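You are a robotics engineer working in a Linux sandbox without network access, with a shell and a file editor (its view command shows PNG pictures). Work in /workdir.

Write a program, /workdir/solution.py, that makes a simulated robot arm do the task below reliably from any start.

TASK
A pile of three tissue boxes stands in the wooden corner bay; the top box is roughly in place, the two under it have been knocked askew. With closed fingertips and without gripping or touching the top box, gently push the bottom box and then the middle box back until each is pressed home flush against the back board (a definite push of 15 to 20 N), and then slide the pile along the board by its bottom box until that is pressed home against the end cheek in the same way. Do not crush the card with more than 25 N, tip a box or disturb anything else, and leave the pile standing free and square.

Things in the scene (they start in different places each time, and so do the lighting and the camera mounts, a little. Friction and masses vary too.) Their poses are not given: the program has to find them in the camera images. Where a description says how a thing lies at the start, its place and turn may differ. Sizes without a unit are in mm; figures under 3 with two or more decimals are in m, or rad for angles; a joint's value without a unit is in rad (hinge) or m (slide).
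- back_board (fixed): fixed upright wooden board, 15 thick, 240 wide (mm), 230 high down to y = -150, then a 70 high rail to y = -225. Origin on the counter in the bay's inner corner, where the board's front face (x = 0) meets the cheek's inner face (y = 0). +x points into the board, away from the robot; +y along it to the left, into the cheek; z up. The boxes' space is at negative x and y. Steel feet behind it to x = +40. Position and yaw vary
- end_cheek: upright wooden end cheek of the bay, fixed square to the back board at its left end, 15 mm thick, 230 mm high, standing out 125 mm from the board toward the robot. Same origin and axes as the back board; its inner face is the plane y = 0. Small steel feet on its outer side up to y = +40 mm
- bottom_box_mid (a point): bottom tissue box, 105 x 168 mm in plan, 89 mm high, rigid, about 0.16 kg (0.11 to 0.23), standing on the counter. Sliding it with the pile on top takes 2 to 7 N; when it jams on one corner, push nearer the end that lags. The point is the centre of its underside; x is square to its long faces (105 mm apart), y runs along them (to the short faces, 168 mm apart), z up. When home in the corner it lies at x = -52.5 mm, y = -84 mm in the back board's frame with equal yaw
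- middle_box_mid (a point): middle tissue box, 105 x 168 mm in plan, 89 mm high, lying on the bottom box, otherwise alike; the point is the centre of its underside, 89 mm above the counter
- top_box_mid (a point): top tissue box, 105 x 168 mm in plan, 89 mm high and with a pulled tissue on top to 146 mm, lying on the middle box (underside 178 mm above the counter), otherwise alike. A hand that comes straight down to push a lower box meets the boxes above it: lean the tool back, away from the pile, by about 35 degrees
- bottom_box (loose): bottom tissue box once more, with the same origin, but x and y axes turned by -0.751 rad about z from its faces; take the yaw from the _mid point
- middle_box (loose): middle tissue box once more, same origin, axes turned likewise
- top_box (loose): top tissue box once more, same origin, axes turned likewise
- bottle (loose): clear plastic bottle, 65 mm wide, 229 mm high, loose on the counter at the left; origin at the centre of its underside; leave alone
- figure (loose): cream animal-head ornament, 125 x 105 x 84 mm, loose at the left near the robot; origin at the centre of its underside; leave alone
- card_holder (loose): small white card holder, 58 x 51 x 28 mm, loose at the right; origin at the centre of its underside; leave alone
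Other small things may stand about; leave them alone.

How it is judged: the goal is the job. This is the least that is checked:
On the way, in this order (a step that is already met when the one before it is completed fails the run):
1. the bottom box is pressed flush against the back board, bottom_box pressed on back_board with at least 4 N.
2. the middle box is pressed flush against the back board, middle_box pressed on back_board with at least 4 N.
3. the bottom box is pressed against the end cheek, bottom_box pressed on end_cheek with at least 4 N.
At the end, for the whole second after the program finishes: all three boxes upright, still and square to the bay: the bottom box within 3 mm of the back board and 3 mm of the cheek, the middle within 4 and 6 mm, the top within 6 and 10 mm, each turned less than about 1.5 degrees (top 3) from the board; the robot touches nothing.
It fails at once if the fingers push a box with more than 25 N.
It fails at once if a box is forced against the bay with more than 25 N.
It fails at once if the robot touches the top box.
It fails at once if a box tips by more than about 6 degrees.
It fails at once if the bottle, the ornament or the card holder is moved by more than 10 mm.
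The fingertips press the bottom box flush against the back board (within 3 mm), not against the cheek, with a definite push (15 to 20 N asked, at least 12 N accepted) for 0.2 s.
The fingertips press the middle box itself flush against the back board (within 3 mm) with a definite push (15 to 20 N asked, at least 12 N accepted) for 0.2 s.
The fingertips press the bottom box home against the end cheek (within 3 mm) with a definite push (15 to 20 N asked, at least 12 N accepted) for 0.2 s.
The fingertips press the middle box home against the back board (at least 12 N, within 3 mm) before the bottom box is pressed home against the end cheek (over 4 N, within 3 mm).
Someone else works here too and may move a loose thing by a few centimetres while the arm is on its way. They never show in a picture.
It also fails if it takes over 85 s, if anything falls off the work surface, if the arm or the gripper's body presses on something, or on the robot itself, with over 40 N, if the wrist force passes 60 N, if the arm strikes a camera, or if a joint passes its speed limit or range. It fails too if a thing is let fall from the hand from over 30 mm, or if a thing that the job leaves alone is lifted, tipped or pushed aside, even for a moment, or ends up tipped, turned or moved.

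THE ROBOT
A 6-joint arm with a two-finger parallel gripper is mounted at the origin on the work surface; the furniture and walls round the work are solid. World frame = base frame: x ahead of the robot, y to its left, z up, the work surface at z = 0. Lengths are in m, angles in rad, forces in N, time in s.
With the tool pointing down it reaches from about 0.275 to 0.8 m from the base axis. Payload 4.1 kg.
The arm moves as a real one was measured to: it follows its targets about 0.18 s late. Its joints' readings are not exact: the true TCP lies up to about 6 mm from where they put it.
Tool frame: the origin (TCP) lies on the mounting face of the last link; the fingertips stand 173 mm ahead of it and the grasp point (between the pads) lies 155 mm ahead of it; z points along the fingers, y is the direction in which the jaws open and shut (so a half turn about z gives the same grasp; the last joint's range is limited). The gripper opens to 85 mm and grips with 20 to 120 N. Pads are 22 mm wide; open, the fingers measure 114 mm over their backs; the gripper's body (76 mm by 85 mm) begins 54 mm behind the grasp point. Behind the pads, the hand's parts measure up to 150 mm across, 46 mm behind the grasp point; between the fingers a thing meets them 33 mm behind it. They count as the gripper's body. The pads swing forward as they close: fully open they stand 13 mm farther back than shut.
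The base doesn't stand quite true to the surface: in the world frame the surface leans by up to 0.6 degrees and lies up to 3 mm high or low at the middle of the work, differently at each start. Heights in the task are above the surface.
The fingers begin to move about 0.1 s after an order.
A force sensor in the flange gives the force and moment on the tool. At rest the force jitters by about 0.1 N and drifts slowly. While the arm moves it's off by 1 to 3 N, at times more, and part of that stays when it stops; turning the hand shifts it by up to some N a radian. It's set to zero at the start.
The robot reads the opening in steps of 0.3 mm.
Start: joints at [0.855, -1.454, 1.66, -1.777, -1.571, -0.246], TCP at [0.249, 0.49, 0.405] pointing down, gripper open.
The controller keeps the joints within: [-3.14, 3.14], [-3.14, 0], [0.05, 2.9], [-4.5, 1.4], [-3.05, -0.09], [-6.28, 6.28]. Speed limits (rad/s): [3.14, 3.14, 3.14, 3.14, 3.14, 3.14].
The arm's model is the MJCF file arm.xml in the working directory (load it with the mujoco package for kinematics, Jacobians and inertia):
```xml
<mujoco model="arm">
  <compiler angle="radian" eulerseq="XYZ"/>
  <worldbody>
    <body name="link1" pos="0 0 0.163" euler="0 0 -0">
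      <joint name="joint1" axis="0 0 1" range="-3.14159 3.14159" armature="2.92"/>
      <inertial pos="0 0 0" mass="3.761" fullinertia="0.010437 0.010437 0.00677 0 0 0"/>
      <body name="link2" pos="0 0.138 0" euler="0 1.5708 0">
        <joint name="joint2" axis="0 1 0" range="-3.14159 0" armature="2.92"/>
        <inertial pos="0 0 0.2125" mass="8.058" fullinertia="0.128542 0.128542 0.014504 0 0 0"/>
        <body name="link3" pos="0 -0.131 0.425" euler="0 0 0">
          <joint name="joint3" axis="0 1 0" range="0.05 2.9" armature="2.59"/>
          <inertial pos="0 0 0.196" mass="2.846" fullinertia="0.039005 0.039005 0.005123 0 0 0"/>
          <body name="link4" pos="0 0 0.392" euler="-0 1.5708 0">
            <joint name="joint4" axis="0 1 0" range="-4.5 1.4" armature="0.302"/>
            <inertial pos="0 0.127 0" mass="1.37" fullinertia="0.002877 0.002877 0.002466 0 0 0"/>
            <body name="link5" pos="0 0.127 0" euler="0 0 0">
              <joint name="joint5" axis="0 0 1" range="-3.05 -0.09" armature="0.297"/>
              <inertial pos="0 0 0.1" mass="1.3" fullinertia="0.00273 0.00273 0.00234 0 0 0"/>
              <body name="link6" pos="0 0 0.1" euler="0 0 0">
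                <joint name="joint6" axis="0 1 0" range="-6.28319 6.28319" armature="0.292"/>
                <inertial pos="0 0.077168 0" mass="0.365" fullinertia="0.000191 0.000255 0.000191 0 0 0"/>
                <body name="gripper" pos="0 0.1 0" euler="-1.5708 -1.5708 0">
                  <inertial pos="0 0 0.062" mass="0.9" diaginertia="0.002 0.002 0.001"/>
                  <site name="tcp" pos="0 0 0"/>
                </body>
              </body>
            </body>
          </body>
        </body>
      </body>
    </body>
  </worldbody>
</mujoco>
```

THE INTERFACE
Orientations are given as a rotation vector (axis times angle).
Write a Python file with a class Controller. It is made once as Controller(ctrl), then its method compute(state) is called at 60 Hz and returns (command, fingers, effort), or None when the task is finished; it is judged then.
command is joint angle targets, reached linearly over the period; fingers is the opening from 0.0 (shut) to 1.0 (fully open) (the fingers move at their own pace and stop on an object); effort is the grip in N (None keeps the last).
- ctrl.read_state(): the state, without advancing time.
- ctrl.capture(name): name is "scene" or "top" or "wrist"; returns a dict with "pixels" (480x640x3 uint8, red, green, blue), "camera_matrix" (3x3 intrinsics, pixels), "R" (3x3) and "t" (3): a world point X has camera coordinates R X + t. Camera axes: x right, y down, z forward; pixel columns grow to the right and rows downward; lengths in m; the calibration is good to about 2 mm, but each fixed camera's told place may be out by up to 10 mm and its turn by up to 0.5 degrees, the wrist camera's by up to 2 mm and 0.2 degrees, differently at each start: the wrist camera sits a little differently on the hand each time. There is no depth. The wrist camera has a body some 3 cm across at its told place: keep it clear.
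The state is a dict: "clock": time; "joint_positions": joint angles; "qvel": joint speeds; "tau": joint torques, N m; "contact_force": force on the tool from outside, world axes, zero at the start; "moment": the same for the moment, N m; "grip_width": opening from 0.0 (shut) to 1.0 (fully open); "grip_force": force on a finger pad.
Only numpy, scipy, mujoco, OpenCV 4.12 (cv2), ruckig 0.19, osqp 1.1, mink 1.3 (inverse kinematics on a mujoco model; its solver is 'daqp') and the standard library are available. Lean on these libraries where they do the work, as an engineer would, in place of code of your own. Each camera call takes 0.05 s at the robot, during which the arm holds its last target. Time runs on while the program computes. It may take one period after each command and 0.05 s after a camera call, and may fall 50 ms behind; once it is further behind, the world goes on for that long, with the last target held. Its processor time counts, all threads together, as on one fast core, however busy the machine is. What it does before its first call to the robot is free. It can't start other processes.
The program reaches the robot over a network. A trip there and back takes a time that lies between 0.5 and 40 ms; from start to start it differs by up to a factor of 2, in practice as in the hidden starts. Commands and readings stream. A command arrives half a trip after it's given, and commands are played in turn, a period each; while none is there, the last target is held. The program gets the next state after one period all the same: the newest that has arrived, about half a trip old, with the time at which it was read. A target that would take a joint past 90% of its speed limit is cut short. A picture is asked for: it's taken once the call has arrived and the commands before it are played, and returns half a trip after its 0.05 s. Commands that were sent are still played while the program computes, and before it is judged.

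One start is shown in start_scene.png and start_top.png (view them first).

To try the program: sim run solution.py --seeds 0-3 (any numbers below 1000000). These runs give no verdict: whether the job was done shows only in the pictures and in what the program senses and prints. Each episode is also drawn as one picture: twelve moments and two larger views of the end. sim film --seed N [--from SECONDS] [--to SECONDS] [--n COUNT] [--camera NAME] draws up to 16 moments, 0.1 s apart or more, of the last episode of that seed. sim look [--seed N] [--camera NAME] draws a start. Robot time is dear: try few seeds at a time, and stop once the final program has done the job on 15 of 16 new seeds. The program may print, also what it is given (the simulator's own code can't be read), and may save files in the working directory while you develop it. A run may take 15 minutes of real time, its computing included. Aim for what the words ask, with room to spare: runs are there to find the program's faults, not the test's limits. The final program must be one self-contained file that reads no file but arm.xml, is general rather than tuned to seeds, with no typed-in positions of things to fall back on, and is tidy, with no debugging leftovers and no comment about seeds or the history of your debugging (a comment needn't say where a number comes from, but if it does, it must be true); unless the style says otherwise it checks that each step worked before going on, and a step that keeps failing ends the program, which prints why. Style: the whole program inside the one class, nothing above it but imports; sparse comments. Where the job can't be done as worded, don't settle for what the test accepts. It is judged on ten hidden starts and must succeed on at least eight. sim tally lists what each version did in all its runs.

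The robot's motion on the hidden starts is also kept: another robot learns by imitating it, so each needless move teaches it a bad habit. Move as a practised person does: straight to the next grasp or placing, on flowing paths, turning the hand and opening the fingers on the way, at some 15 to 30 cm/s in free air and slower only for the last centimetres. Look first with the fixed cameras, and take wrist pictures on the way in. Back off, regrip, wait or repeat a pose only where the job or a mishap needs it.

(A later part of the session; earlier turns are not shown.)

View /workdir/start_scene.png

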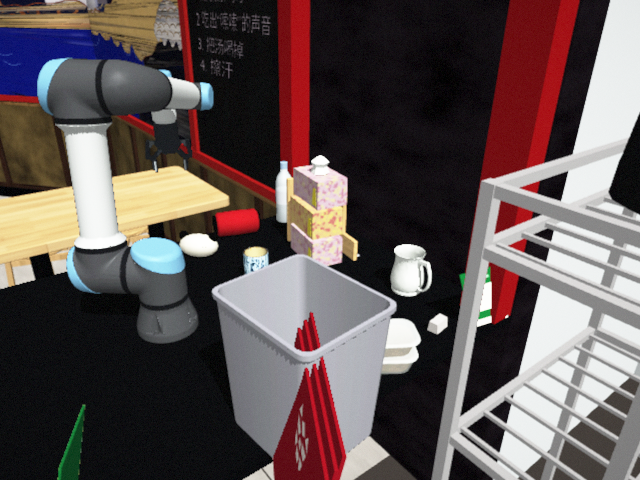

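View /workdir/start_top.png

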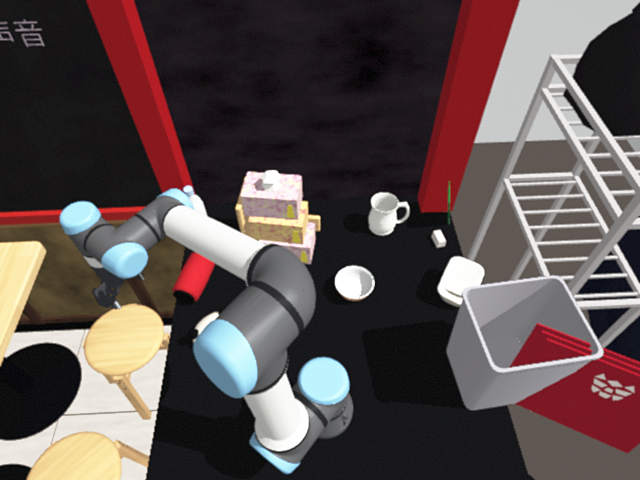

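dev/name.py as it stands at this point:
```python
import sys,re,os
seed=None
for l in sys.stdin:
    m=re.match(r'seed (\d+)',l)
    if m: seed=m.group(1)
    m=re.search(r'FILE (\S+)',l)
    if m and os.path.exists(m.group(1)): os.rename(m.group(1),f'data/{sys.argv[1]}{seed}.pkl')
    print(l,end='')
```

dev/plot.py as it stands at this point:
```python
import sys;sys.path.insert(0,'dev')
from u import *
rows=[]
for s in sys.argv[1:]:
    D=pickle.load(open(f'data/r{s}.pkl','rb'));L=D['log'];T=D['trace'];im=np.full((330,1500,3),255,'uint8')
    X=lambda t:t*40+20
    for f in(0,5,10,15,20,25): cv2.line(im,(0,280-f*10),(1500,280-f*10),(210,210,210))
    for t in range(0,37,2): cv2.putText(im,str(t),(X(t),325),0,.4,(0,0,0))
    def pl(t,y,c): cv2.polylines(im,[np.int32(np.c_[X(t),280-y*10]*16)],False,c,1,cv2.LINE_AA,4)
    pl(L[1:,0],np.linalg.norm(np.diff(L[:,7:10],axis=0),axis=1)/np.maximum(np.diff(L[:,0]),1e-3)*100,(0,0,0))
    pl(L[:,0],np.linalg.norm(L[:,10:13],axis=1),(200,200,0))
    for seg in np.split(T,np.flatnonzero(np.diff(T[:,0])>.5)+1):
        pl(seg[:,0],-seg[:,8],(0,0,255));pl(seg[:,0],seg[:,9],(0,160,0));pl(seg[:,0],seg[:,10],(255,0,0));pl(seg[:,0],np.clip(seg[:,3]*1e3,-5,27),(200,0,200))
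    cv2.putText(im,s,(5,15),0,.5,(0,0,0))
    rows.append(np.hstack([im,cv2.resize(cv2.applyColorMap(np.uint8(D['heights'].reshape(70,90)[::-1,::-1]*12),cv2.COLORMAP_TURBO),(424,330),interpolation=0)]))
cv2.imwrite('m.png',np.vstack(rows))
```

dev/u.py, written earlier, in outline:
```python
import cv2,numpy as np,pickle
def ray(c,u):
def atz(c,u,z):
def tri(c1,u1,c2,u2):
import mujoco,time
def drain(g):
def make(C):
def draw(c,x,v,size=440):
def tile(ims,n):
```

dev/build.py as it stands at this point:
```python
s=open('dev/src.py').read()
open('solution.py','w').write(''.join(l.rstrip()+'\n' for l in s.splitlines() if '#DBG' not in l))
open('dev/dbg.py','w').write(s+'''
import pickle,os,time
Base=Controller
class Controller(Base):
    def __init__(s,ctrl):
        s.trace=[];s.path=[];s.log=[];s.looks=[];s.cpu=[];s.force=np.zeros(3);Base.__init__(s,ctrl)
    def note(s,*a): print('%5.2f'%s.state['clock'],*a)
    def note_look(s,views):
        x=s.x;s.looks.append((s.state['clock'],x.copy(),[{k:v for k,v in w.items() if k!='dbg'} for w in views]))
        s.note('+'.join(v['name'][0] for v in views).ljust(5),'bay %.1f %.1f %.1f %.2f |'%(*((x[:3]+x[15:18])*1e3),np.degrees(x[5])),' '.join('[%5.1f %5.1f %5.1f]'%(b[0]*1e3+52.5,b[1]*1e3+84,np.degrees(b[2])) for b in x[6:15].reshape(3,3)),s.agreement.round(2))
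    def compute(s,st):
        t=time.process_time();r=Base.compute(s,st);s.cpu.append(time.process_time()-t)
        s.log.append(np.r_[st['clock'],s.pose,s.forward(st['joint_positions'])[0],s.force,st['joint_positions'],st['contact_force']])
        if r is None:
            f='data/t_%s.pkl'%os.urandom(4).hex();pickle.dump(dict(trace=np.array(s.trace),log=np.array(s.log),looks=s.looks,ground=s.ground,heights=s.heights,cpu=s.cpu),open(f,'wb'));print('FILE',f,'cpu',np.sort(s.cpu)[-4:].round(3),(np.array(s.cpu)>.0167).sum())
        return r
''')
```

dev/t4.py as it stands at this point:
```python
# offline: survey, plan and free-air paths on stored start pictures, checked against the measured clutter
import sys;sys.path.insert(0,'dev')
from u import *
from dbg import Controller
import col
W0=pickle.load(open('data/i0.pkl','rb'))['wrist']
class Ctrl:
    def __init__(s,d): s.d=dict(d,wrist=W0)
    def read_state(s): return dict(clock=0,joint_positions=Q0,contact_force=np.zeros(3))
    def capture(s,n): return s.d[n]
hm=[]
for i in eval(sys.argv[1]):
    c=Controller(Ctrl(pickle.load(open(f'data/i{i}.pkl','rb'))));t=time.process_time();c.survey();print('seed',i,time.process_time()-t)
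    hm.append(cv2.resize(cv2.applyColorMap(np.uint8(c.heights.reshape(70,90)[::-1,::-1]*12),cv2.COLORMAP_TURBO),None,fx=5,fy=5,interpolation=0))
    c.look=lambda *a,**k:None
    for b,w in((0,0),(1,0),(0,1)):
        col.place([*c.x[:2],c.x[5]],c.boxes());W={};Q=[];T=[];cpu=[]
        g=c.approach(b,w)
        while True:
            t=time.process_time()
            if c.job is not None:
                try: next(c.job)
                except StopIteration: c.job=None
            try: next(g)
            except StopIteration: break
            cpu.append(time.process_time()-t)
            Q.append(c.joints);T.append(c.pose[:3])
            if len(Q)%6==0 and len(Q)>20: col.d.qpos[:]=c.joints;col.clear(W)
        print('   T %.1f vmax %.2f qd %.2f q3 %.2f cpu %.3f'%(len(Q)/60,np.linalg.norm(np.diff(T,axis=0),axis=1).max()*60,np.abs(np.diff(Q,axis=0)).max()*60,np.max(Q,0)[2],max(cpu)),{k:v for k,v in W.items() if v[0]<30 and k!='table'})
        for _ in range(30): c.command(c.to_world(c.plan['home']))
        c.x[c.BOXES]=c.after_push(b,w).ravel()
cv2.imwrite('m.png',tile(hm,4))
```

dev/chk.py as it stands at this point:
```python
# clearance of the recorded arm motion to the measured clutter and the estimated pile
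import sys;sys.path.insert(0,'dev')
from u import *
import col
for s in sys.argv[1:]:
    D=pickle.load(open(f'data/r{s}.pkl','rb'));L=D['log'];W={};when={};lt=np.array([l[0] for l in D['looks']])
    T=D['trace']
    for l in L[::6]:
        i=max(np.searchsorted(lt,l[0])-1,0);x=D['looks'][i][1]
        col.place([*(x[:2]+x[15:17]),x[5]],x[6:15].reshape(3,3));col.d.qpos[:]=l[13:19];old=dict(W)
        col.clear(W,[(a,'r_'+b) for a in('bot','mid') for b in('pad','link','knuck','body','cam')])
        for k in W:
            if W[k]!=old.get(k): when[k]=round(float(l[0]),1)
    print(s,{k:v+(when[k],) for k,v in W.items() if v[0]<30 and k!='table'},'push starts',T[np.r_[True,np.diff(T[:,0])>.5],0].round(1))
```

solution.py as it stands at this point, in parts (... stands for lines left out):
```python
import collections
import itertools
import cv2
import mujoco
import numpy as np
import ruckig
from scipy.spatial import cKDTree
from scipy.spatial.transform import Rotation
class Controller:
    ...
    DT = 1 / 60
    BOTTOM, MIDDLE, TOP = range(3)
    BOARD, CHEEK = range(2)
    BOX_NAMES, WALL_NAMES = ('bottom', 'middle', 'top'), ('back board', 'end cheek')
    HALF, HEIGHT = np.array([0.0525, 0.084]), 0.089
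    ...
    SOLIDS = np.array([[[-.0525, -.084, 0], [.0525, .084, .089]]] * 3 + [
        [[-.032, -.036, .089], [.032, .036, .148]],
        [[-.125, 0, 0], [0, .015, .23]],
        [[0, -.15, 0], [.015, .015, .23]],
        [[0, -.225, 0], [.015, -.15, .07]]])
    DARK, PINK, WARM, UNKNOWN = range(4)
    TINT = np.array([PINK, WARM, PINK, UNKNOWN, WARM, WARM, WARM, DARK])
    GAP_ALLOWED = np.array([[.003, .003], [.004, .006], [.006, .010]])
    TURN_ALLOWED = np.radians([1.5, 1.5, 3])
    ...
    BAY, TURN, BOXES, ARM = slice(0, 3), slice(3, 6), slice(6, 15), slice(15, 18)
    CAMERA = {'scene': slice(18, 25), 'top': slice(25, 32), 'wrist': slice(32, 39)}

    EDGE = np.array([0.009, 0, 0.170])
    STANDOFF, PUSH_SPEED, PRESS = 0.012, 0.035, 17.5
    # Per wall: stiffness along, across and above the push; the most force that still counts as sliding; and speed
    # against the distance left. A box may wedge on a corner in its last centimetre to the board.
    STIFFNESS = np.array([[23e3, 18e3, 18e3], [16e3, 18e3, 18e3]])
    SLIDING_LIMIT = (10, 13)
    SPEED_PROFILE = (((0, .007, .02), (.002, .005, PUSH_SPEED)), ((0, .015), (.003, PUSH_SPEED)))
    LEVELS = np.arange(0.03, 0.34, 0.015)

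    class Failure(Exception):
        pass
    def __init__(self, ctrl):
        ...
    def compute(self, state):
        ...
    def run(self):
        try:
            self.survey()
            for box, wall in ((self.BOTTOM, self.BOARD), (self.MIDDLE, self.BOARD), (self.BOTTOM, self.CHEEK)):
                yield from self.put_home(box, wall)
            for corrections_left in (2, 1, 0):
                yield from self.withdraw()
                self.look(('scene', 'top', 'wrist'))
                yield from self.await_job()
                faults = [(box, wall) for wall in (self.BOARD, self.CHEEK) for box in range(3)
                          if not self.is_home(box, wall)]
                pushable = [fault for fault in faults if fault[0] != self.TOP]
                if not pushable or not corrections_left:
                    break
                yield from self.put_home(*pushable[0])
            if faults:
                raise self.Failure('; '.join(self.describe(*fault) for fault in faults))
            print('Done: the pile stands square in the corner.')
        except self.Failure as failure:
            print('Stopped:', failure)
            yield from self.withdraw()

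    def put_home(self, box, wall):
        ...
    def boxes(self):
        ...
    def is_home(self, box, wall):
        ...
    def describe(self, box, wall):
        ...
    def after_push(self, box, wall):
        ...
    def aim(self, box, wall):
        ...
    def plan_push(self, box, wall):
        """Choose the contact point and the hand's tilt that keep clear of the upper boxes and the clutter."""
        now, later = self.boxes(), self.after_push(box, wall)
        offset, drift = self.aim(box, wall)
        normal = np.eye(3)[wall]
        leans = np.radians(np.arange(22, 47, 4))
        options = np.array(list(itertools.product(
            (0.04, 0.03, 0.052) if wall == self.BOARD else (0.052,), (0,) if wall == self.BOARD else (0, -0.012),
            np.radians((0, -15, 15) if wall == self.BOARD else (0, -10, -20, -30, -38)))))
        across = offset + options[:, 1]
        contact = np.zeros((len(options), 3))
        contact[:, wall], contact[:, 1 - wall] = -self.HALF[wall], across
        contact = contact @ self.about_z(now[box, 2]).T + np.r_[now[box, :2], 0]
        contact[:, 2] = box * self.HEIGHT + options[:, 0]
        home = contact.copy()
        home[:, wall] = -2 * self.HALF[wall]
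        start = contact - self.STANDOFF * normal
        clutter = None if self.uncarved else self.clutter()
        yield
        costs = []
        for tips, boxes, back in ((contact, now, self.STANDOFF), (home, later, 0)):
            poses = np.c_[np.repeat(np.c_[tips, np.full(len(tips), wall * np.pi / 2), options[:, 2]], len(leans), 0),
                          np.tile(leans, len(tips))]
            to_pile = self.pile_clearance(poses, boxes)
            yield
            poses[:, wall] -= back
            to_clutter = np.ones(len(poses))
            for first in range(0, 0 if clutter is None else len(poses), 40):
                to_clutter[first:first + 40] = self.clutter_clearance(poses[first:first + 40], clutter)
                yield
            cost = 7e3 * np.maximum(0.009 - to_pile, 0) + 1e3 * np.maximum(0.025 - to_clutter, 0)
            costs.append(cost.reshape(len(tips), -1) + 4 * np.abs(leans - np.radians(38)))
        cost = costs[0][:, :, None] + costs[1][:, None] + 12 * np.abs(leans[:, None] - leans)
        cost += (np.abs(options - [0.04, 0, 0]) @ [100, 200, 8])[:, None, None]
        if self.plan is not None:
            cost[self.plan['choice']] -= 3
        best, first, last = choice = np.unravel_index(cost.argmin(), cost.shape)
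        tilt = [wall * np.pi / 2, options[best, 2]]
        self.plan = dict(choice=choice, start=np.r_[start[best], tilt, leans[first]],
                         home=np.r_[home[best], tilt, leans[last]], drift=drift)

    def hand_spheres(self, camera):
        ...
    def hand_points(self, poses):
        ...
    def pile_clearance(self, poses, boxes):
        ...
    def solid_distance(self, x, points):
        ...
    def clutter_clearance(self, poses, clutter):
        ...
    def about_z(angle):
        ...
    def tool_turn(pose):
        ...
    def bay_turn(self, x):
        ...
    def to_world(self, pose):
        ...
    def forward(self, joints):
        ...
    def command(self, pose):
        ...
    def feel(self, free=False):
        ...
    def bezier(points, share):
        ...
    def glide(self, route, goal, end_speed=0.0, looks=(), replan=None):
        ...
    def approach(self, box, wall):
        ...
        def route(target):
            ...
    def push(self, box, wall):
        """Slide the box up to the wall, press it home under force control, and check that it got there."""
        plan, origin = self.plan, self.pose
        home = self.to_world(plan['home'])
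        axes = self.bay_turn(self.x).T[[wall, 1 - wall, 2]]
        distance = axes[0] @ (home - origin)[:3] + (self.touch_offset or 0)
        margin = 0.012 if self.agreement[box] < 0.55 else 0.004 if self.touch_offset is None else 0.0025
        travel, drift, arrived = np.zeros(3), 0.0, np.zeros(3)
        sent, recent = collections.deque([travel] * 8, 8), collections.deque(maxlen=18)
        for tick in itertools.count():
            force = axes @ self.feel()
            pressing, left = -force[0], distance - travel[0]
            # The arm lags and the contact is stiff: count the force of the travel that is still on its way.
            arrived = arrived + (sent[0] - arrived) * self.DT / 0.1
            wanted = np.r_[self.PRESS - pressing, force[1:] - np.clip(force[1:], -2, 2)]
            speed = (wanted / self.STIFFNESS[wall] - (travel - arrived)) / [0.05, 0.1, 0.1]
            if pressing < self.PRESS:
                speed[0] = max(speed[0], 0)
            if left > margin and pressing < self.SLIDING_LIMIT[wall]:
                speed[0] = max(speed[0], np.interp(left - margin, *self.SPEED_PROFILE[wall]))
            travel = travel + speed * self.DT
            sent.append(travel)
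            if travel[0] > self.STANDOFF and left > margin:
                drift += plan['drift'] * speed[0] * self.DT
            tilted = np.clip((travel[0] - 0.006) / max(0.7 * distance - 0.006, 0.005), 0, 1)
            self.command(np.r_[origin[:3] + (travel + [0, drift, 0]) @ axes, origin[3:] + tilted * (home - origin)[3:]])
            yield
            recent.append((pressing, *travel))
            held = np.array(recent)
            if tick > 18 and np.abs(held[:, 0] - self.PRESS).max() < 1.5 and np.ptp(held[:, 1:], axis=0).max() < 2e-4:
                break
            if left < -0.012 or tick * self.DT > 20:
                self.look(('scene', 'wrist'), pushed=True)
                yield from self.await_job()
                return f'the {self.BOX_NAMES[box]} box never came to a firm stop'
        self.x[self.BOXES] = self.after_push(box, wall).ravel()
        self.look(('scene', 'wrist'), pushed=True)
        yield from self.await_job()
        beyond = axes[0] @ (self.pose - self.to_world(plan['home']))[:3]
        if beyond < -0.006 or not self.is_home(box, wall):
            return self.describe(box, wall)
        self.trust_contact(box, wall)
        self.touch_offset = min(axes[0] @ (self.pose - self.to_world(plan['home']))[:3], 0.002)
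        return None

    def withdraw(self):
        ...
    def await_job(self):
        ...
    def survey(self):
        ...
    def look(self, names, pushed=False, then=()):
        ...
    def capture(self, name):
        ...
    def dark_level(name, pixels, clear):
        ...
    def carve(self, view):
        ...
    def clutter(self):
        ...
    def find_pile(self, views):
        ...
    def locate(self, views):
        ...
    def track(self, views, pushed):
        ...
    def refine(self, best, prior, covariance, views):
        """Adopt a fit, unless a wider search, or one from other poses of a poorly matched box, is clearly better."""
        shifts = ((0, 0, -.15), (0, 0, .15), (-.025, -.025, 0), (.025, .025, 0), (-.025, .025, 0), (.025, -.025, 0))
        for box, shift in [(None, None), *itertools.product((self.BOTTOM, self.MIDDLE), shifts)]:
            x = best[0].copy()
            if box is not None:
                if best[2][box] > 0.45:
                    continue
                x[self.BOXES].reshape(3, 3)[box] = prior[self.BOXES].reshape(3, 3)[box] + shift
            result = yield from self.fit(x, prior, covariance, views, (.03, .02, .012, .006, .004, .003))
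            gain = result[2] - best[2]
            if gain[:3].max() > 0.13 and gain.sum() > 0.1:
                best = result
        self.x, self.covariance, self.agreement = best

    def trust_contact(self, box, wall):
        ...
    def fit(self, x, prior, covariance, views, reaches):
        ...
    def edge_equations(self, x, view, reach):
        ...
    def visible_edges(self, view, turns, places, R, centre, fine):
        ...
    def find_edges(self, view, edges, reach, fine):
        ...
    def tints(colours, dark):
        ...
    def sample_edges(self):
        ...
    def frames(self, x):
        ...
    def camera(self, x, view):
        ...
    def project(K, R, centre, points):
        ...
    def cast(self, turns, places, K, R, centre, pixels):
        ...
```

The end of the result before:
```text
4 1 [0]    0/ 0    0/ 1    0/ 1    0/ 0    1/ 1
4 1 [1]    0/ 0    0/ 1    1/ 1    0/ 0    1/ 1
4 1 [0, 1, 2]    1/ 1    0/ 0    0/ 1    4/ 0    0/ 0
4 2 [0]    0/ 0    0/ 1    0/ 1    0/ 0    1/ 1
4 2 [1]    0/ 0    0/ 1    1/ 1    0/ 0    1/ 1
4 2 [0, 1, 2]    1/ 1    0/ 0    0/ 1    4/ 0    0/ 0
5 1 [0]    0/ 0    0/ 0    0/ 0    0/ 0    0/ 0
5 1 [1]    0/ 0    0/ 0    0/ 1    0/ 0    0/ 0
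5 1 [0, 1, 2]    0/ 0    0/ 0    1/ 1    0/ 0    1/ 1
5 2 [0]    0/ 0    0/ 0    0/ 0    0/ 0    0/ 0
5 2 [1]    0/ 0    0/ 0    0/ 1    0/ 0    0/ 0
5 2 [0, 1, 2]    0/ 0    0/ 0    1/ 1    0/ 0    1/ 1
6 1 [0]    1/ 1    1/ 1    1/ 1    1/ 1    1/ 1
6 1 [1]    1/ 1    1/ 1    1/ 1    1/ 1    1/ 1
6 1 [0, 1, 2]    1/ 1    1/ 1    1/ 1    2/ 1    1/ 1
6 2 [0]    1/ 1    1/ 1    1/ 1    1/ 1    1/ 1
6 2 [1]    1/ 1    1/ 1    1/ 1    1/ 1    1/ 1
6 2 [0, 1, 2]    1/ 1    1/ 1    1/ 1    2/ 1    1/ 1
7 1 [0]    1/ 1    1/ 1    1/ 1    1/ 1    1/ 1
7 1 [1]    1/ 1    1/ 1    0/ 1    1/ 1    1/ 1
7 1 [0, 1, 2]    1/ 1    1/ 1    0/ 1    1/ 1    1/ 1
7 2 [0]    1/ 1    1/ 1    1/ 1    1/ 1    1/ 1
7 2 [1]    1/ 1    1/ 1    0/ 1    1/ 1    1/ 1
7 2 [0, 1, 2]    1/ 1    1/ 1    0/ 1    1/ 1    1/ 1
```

```bash
cd /workdir; sim run dev/dbg.py --seeds 9-11 | python dev/name.py r | grep -v "^ *[0-9.]* w  "; python dev/chk.py 9 10 11; python dev/plot.py 9 10 11
python - <<'E'
s=open('dev/dbg.py').read()
s=s.replace("            if faults:\n","            yield from self.put_home(1,0)\n            yield from self.withdraw()\n            yield from self.put_home(1,1)\n            yield from self.withdraw()\n            if faults:\n")
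open('dev/forced.py','w').write(s)
E
sim run dev/forced.py --seeds 0 | python dev/name.py r; python dev/chk.py 0
```

View /workdir/m.png

```text
seed 9: ran (30.81 s, 0.11 s of it while the program computed)
  peaks (forces smoothed over 0.04 s; joint_speed as a share of its limit): {'wrist_N': 19.24, 'joint_speed': 0.53}
  printed:
     0.00 s+t   bay 655.5 103.6 0.3 -0.53 | [-31.0 -45.7   8.5] [-37.2 -17.3  -7.9] [ -0.8  -2.4   0.2] [0.71 0.75 0.79 0.84]
     0.39 plan 0 0 off 35 z 40 roll 0 lean 46 46 drift 0.00 clear [  15. 1000.   12. 1000.]
     2.58 plan 0 0 off 35 z 52 roll 0 lean 38 34 drift 0.00 clear [ 9. -7. -1. 18.]
     3.50 w+s   bay 662.7 92.2 -0.4 -0.75 | [-31.8 -45.0   9.0] [-36.8 -17.0  -8.1] [ -0.7  -2.1   0.4] [0.74 0.84 0.79 0.82]
     3.57 plan 0 0 off 35 z 52 roll 0 lean 38 34 drift 0.00 clear [ 9. -7. -1. 17.]
    10.35 pressed 0 0 time 6.3 over -0.5 dist 48.7 peak 17.1 [-16.3   1.    3.4] [48.2  0.   0.9]
    10.73 s+w   bay 661.4 92.4 -0.2 -0.74 | [ -0.0 -53.8   0.3] [-14.0 -22.0 -10.5] [  0.8  -4.6   0.3] [0.79 0.71 0.78 0.7 ]
    10.75 beyond 0.8
    10.82 plan 1 0 off -18 z 40 roll 0 lean 42 42 drift 0.30 clear [11. 35. 17. 35.]
    11.81 plan 1 0 off -18 z 40 roll 0 lean 42 42 drift 0.30 clear [11. 35. 17. 35.]
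    16.86 pressed 1 0 time 4.8 over -0.2 dist 29.6 peak 19.6 [-16.9  -0.3   3.8] [29.5  0.   0.5]
    17.24 s+w   bay 662.1 92.8 -1.0 -0.74 | [ -0.2 -54.6   0.5] [  0.7  -7.3   0.4] [ -0.2   0.2   1.2] [0.76 0.77 0.79 0.92]
    17.26 beyond 0.1
    17.32 plan 0 1 off -14 z 52 roll 0 lean 38 38 drift 0.01 clear [14. 35. 11. 35.]
    19.62 plan 0 1 off -14 z 52 roll 0 lean 38 38 drift 0.01 clear [14. 35. 11. 35.]
    26.99 pressed 0 1 time 6.8 over 1.4 dist 65.9 peak 16.9 [-16.5   0.2  -1.7] [67.3  0.  -0. ]
    27.38 s+w   bay 663.3 93.7 -1.8 -0.65 | [ -0.3   0.1   0.3] [  0.1   0.1   0.2] [ -0.8   0.0   0.0] [0.81 0.74 0.5  0.75]
    27.39 beyond 0.9
    29.43 s+t+w bay 663.2 92.8 -1.6 -0.63 | [ -0.5  -0.6   0.1] [ -0.2  -0.3  -0.0] [ -1.2  -0.1   0.1] [0.75 0.75 0.81 0.61]
    Done: the pile stands square in the corner.
    FILE data/t_fbfb4c2e.pkl cpu [0.024 0.029 0.042 0.41 ] 6
seed 10: ran (28.5 s)
  peaks (forces smoothed over 0.04 s; joint_speed as a share of its limit): {'wrist_N': 17.2, 'joint_speed': 0.55}
  printed:
     0.00 s+t   bay 670.3 100.0 0.2 -12.37 | [-35.3 -65.7   7.7] [-31.6 -12.0  -1.6] [ -0.5  -3.3   0.5] [0.62 0.7  0.78 0.85]
     0.26 plan 0 0 off 35 z 40 roll 0 lean 38 38 drift 0.00 clear [  10. 1000.   10. 1000.]
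     2.37 plan 0 0 off 35 z 52 roll 0 lean 34 38 drift 0.00 clear [ 8.  9. 11.  2.]
     3.26 w+s   bay 674.1 96.3 1.0 -12.36 | [-34.9 -64.8   7.9] [-31.2 -11.9  -2.2] [ -0.9  -3.1   0.5] [0.68 0.76 0.8  0.82]
     3.33 plan 0 0 off 35 z 52 roll 0 lean 34 38 drift 0.00 clear [ 8.  9. 11.  4.]
    10.22 pressed 0 0 time 6.5 over 0.1 dist 51.3 peak 17.3 [-16.5  -0.3   3.3] [51.4  0.   0.6]
    10.57 s+w   bay 673.3 95.7 0.1 -12.40 | [  0.9 -71.8   0.6] [ -2.0 -16.3  -1.0] [ -0.2  -5.8   1.3] [0.67 0.86 0.84 0.61]
    10.59 beyond 0.8
    10.66 plan 1 0 off 8 z 40 roll 0 lean 38 38 drift 0.00 clear [14. 35. 11. 35.]
    11.68 plan 1 0 off 8 z 40 roll 0 lean 38 38 drift 0.00 clear [14. 35. 11. 35.]
    16.57 pressed 1 0 time 4.7 over 0.3 dist 14.3 peak 17.4 [-16.7  -2.    3.8] [14.6 -0.   0.7]
    16.93 s+w   bay 673.3 96.6 0.0 -11.98 | [  0.3 -72.2   0.4] [  0.6 -15.5   0.3] [ -0.2  -4.5   1.1] [0.69 0.82 0.84 0.87]
    16.95 beyond 0.4
    17.02 plan 0 1 off -26 z 52 roll -20 lean 38 38 drift 0.01 clear [14. 25. 15. 35.]
    19.37 plan 0 1 off -26 z 52 roll -20 lean 38 38 drift 0.01 clear [15. 25. 15. 35.]
    24.77 pressed 0 1 time 4.8 over 0.2 dist 84.2 peak 17.1 [-16.8  -2.3   0.6] [84.4 -0.5  0. ]
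    25.12 s+w   bay 673.8 95.4 0.2 -11.87 | [  0.6  -0.1  -0.1] [  0.8  -0.0  -0.0] [ -1.5  -1.1   0.6] [0.83 0.83 0.82 0.73]
    25.14 beyond -0.2
    27.14 s+t+w bay 674.1 94.4 0.6 -11.89 | [ -0.4  -0.4  -0.2] [  0.2  -0.3   0.2] [ -1.4  -0.3   0.3] [0.75 0.78 0.62 0.72]
    Done: the pile stands square in the corner.
    FILE data/t_b13b7eac.pkl cpu [0.024 0.026 0.036 0.352] 6
seed 11: ran (28.72 s, 0.21 s of it while the program computed)
  peaks (forces smoothed over 0.04 s; joint_speed as a share of its limit): {'wrist_N': 17.22, 'joint_speed': 0.59}
  printed:
     0.00 s+t   bay 644.9 135.4 -0.4 -13.91 | [-40.8 -45.8  -7.5] [-26.2 -16.4   3.4] [ -2.3  -6.6   0.6] [0.41 0.41 0.78 0.86]
     0.49 plan 0 0 off -17 z 40 roll 0 lean 38 38 drift 0.00 clear [  10. 1000.   11. 1000.]
     2.80 plan 0 0 off -18 z 52 roll 15 lean 38 38 drift 0.00 clear [ 9. 23. 11.  3.]
     4.02 w+s   bay 663.8 127.4 -2.3 -14.28 | [-40.9 -45.5  -7.7] [-25.0 -15.2   2.1] [ -2.0  -6.7   0.7] [0.64 0.43 0.84 0.76]
     4.08 plan 0 0 off -18 z 52 roll 15 lean 38 38 drift 0.00 clear [ 9. 21. 12.  1.]
    11.25 pressed 0 0 time 7.1 over 0.9 dist 56.3 peak 17.2 [-16.4  -2.5   3.2] [57.2 -0.3  0.9]
    11.63 s+w   bay 662.7 128.1 -3.2 -14.12 | [  0.3 -37.6   0.0] [ -3.1 -11.5   2.6] [ -1.5  -4.9   0.8] [0.73 0.7  0.78 0.68]
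    11.65 beyond 1.7
    11.72 plan 1 0 off 25 z 40 roll 0 lean 38 38 drift 0.00 clear [13. 35. 12. 35.]
    12.86 plan 1 0 off 29 z 40 roll 0 lean 38 38 drift 0.00 clear [13. 35. 12. 35.]
    17.96 pressed 1 0 time 4.9 over -0.1 dist 18.5 peak 17.5 [-16.8  -1.7   3.6] [18.4  0.   0.7]
    18.34 s+w   bay 662.8 127.8 -3.4 -14.03 | [ -0.2 -37.5   0.3] [  0.3 -13.2   0.3] [  0.1  -6.2  -0.1] [0.7  0.78 0.83 0.86]
    18.36 beyond 1.3
    18.43 plan 0 1 off -14 z 52 roll 0 lean 38 38 drift 0.01 clear [14. 35. 11. 35.]
    20.76 plan 0 1 off -14 z 52 roll 0 lean 38 38 drift 0.01 clear [14. 35. 11. 35.]
    24.91 pressed 0 1 time 3.6 over -0.3 dist 51.3 peak 17.0 [-16.7  -2.9   1.7] [51.  -0.4  0.1]
    25.29 s+w   bay 665.8 127.0 -4.4 -13.97 | [ -0.4  -0.2   0.4] [ -0.3   0.2  -0.4] [  2.6  -0.0   0.2] [0.71 0.67 0.36 0.78]
    25.31 beyond 0.4
    27.35 s+t+w bay 665.6 126.5 -4.0 -13.97 | [ -0.4  -0.6   0.1] [ -0.6  -0.3  -0.1] [ -0.7   0.0   0.1] [0.85 0.75 0.68 0.77]
    Done: the pile stands square in the corner.
    FILE data/t_c8df6275.pkl cpu [0.025 0.027 0.04  0.989] 6
seed 9 drawn, picture: /workdir/pics/film_30_9.png
seed 10 drawn, picture: /workdir/pics/film_30_10.png
seed 11 drawn, picture: /workdir/pics/film_30_11.png
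3 run
9 {'mug': (-44, 'body', 20.4), 'bowl': (28, 'body', 4.1), 'rail': (18, 'knuck', 24.6), 'top': (2, 'cam', 9.4)} push starts [ 4.  12.  20.2]
10 {'mug': (7, 'knuck', 19.7), 'can': (27, 'w2', 6.5), 'bin': (10, 'w1', 19.2), 'top': (7, 'cam', 24.3)} push starts [ 3.8 11.9 19.9]
11 {'mug': (25, 'knuck', 21.2), 'can': (23, 'body', 3.9), 'cheek': (16, 'knuck', 17.7), 'rail': (15, 'knuck', 23.2), 'top': (6, 'cam', 23.9)} push starts [ 4.2 13.1 21.3]
seed 0: ran (45.03 s)
  peaks (forces smoothed over 0.04 s; joint_speed as a share of its limit): {'wrist_N': 17.29, 'joint_speed': 0.54}
  printed:
     0.00 s+t   bay 689.4 118.6 0.3 -14.82 | [-30.5 -45.6   5.7] [-28.8 -13.1  -9.2] [  0.2  -7.7   0.4] [0.61 0.77 0.78 0.83]
     0.28 plan 0 0 off 35 z 40 roll 0 lean 42 42 drift 0.00 clear [  14. 1000.   12. 1000.]
     2.23 w     bay 693.2 121.3 2.6 -14.59 | [-30.4 -44.8   5.3] [-28.5 -12.3  -9.5] [  0.5  -7.5   0.2] [0.91 0.85 0.82 0.27]
     2.31 plan 0 0 off 35 z 40 roll -15 lean 34 42 drift 0.00 clear [ 8. 21. 10. -1.]
     3.23 w+s   bay 692.7 120.7 2.9 -14.70 | [-30.2 -44.7   5.4] [-28.9 -12.9  -9.2] [  0.0  -7.4   0.4] [0.67 0.82 0.82 0.79]
     3.29 plan 0 0 off 35 z 40 roll -15 lean 34 42 drift 0.00 clear [ 8. 21. 10. -1.]
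    10.24 pressed 0 0 time 6.5 over 0.9 dist 45.3 peak 17.3 [-16.7   0.1   3.6] [46.2  0.   0.6]
    10.62 s+w   bay 693.1 120.5 2.8 -14.69 | [ -0.1 -50.0   0.5] [-12.1 -16.9  -8.2] [  0.2  -8.6   1.4] [0.75 0.82 0.83 0.74]
    10.64 beyond 0.5
    10.71 plan 1 0 off -18 z 40 roll 0 lean 38 38 drift 0.30 clear [10. 35. 11. 35.]
    11.72 w     bay 692.6 121.0 2.5 -14.51 | [  0.0 -49.9   0.1] [-12.1 -17.8  -8.5] [ -0.5  -8.9   1.3] [0.85 0.84 0.79 0.82]
    11.78 plan 1 0 off -18 z 40 roll 0 lean 38 38 drift 0.30 clear [10. 35. 11. 35.]
    17.20 pressed 1 0 time 5.2 over 0.3 dist 26.7 peak 17.3 [-16.6  -2.3   3.7] [27.  -0.   0.7]
    17.58 s+w   bay 692.0 121.1 2.7 -14.43 | [  0.4 -50.6   0.5] [  0.7  -6.3   0.5] [ -0.4  -2.0   1.5] [0.82 0.7  0.84 0.75]
    17.60 beyond 1.4
    17.67 plan 0 1 off -14 z 52 roll 0 lean 34 38 drift 0.01 clear [12. 27. 11. 35.]
    19.90 w     bay 694.5 120.5 4.1 -14.28 | [  0.0 -50.6   0.3] [  0.3  -6.4   0.1] [ -1.2  -1.7   1.3] [0.84 0.68 0.7  0.82]
    19.97 plan 0 1 off -14 z 52 roll 0 lean 34 38 drift 0.01 clear [12. 27. 11. 35.]
    24.68 pressed 0 1 time 4.2 over 0.2 dist 63.5 peak 17.2 [-16.7  -2.9   1.8] [63.6 -0.4  0.1]
    25.07 s+w   bay 695.1 120.6 3.3 -14.31 | [ -0.0   0.2   0.2] [  0.1   0.2  -0.0] [ -0.3   0.0   0.1] [0.84 0.85 0.75 0.77]
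    25.08 beyond 0.7
    27.12 s+t+w bay 695.1 120.1 3.3 -14.29 | [ -0.2  -0.4   0.1] [ -0.3  -0.5   0.0] [ -2.1   0.2   0.0] [0.86 0.75 0.74 0.74]
    27.23 plan 1 0 off 14 z 40 roll 0 lean 38 38 drift 0.00 clear [10. 35. 10. 35.]
    29.45 w     bay 694.2 120.8 3.8 -14.27 | [ -0.2  -0.2   0.2] [ -0.1  -0.7   0.2] [ -2.3   0.3   0.3] [0.8  0.78 0.95 0.89]
    29.52 plan 1 0 off 15 z 40 roll 0 lean 38 38 drift 0.00 clear [10. 35. 10. 35.]
    34.07 pressed 1 0 time 4.0 over -1.4 dist 12.6 peak 17.5 [-16.7  -2.2   3.9] [11.2 -0.1  0.8]
    34.45 s+w   bay 693.6 121.1 3.6 -14.27 | [  0.2  -0.5   0.2] [  0.7  -2.0   0.4] [ -1.6  -1.1   0.2] [0.84 0.78 0.79 0.86]
    34.47 beyond -0.3
    36.02 plan 1 1 off -14 z 52 roll 0 lean 38 38 drift 0.01 clear [14. 35. 15. 35.]
    38.20 w     bay 694.8 121.0 4.3 -14.20 | [  0.1  -0.6  -0.1] [ -0.4  -0.6  -0.7] [ -1.8  -0.3   0.2] [0.85 0.84 0.89 0.71]
    38.27 plan 1 1 off -14 z 52 roll 0 lean 38 38 drift 0.01 clear [14. 35. 14. 35.]
    41.80 pressed 1 1 time 3.0 over 1.5 dist 11.9 peak 17.2 [-16.8  -1.7   2.5] [13.4 -0.   0.1]
    42.18 s+w   bay 695.2 121.2 3.7 -14.21 | [ -0.3  -0.4   0.2] [ -1.0   0.3   0.4] [ -1.7   0.4   0.1] [0.86 0.81 0.69 0.75]
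    42.20 beyond 0.5
    Done: the pile stands square in the corner.
    FILE data/t_dbeeec10.pkl cpu [0.025 0.026 0.03  0.275] 8
seed 0 drawn, picture: /workdir/pics/film_31_0.png
1 run
0 {'mug': (5, 'body', 20.5), 'can': (13, 'w2', 8.3), 'cheek': (18, 'knuck', 33.4), 'rail': (22, 'knuck', 22.8), 'top': (10, 'cam', 24.0)} push starts [ 3.7 12.  20.5 30.1 38.8]
```

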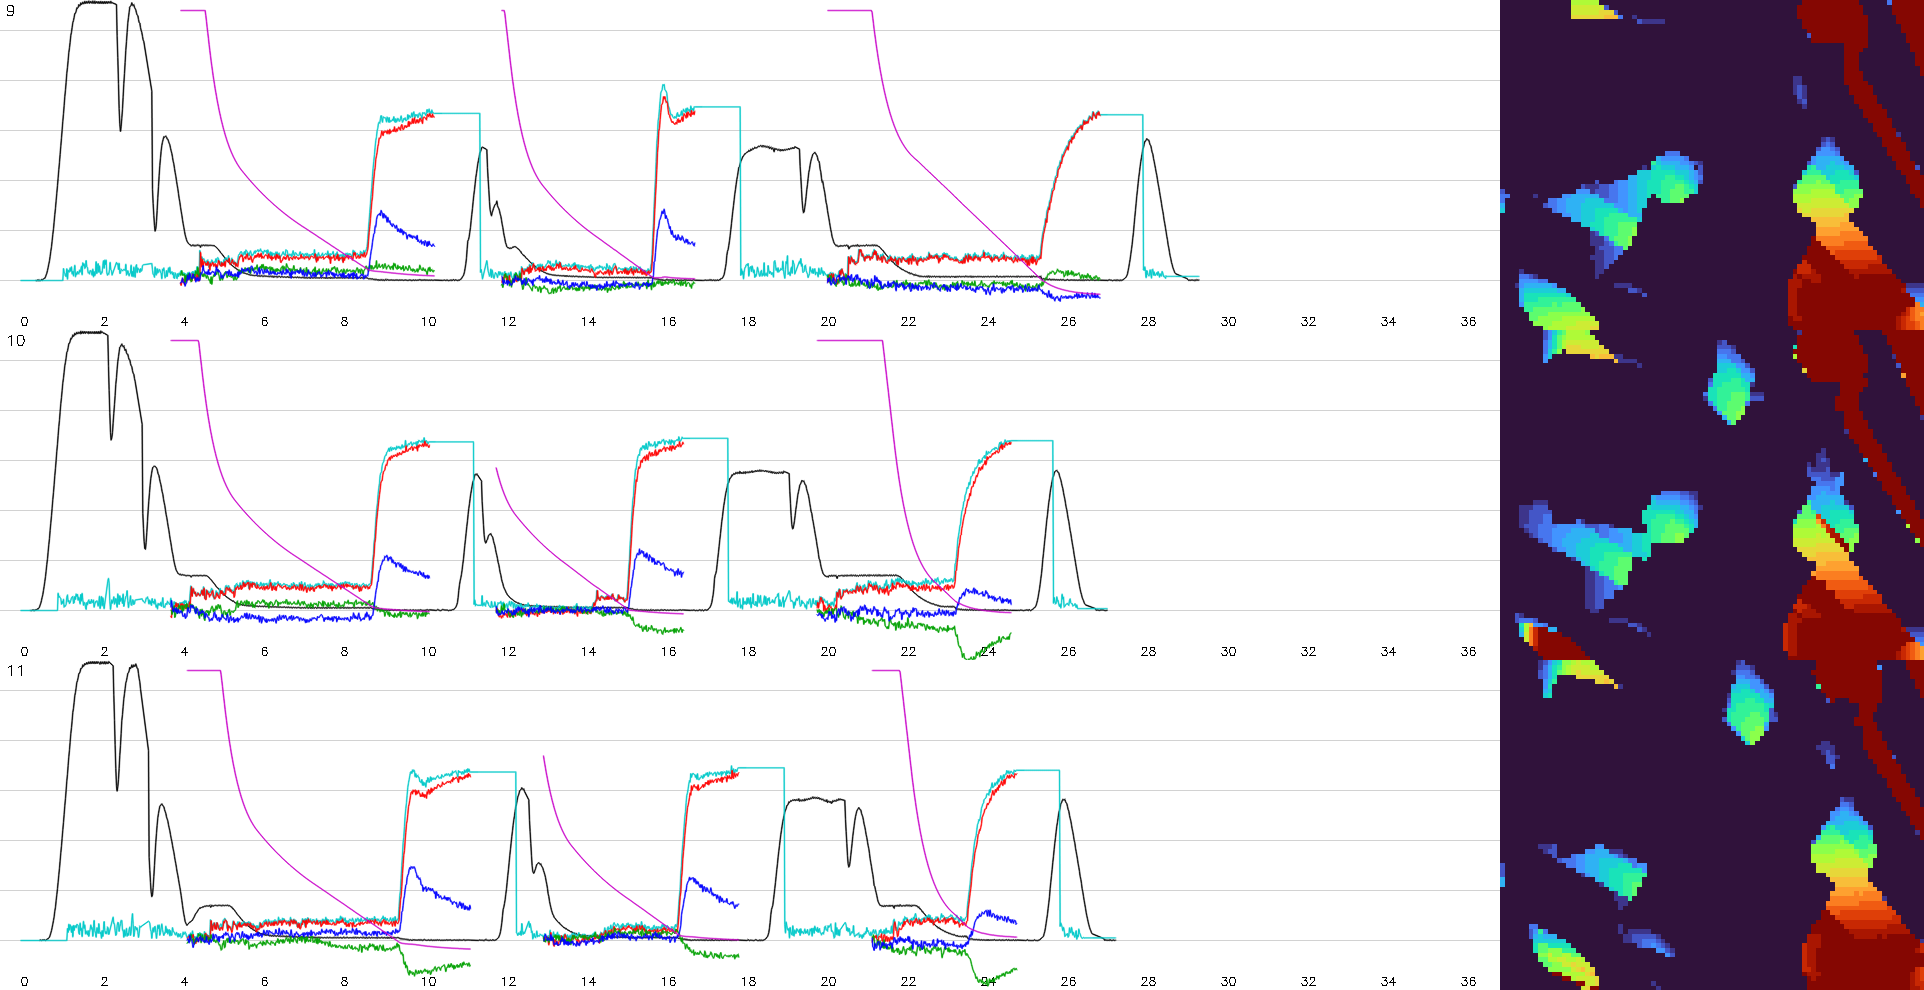

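```bash
cd /workdir; python - <<'E'
s=open('dev/src.py').read()
s=s.replace("cost = 7e3 * np.maximum(0.009 - to_pile, 0) + 1e3 * np.maximum(0.025 - to_clutter, 0)","cost = np.interp(to_pile, (-0.1, 0.005, 0.009), (5000, 25, 0)) + 1e3 * np.maximum(0.025 - to_clutter, 0)")
s=s.replace("[[23e3, 18e3","[[25e3, 18e3").replace("self.agreement[box] < 0.55","self.agreement[:2].mean() < 0.55").replace("best[2][box] > 0.45","best[2][box] > 0.38")
open('dev/src.py','w').write(s)
import sys;sys.path.insert(0,'dev')
from u import *
d=pickle.load(open('data/i0.pkl','rb'));im=d['top']['pixels'][...,::-1].copy()
cv2.imwrite('m.png',cv2.resize(im[240:440,420:640],None,fx=4,fy=4))
import pickle
for s in (0,10):
    D=pickle.load(open(f'data/r{s}.pkl','rb'));x=D['looks'][-1][1];v=D['looks'][0][2][1]
    from dbg import Controller;c=make(Controller);R,ce=c.camera(x,v);cam=dict(v,R=R,t=-R@(ce+x[15:18]))
    g=cv2.morphologyEx(np.uint8(v['pixels'].min(2)>190),cv2.MORPH_CLOSE,np.ones((3,3)));
    for z in(.304,):
        P=np.array([atz(cam,(a,b),z) for b,a in zip(*np.nonzero(g)) if 255<b<400 and a>440]);P=P[(P[:,0]<.23)]
        print(s,[ (round(xx,2),P[np.abs(P[:,0]-xx)<.005,1].max().round(3)) for xx in np.arange(-.06,.23,.03) if (np.abs(P[:,0]-xx)<.005).any()])
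E
python dev/build.py
```

View /workdir/m.png

```text
0 [(np.float64(-0.06), np.float64(-0.569)), (np.float64(-0.03), np.float64(-0.366)), (np.float64(0.0), np.float64(-0.36)), (np.float64(0.03), np.float64(-0.358)), (np.float64(0.06), np.float64(-0.355)), (np.float64(0.09), np.float64(-0.351)), (np.float64(0.12), np.float64(-0.348)), (np.float64(0.15), np.float64(-0.292)), (np.float64(0.18), np.float64(-0.283)), (np.float64(0.21), np.float64(-0.298))]
10 [(np.float64(-0.06), np.float64(-0.572)), (np.float64(-0.03), np.float64(-0.367)), (np.float64(0.0), np.float64(-0.362)), (np.float64(0.03), np.float64(-0.36)), (np.float64(0.06), np.float64(-0.356)), (np.float64(0.09), np.float64(-0.354)), (np.float64(0.12), np.float64(-0.35)), (np.float64(0.15), np.float64(-0.311)), (np.float64(0.18), np.float64(-0.319)), (np.float64(0.21), np.float64(-0.327))]
```

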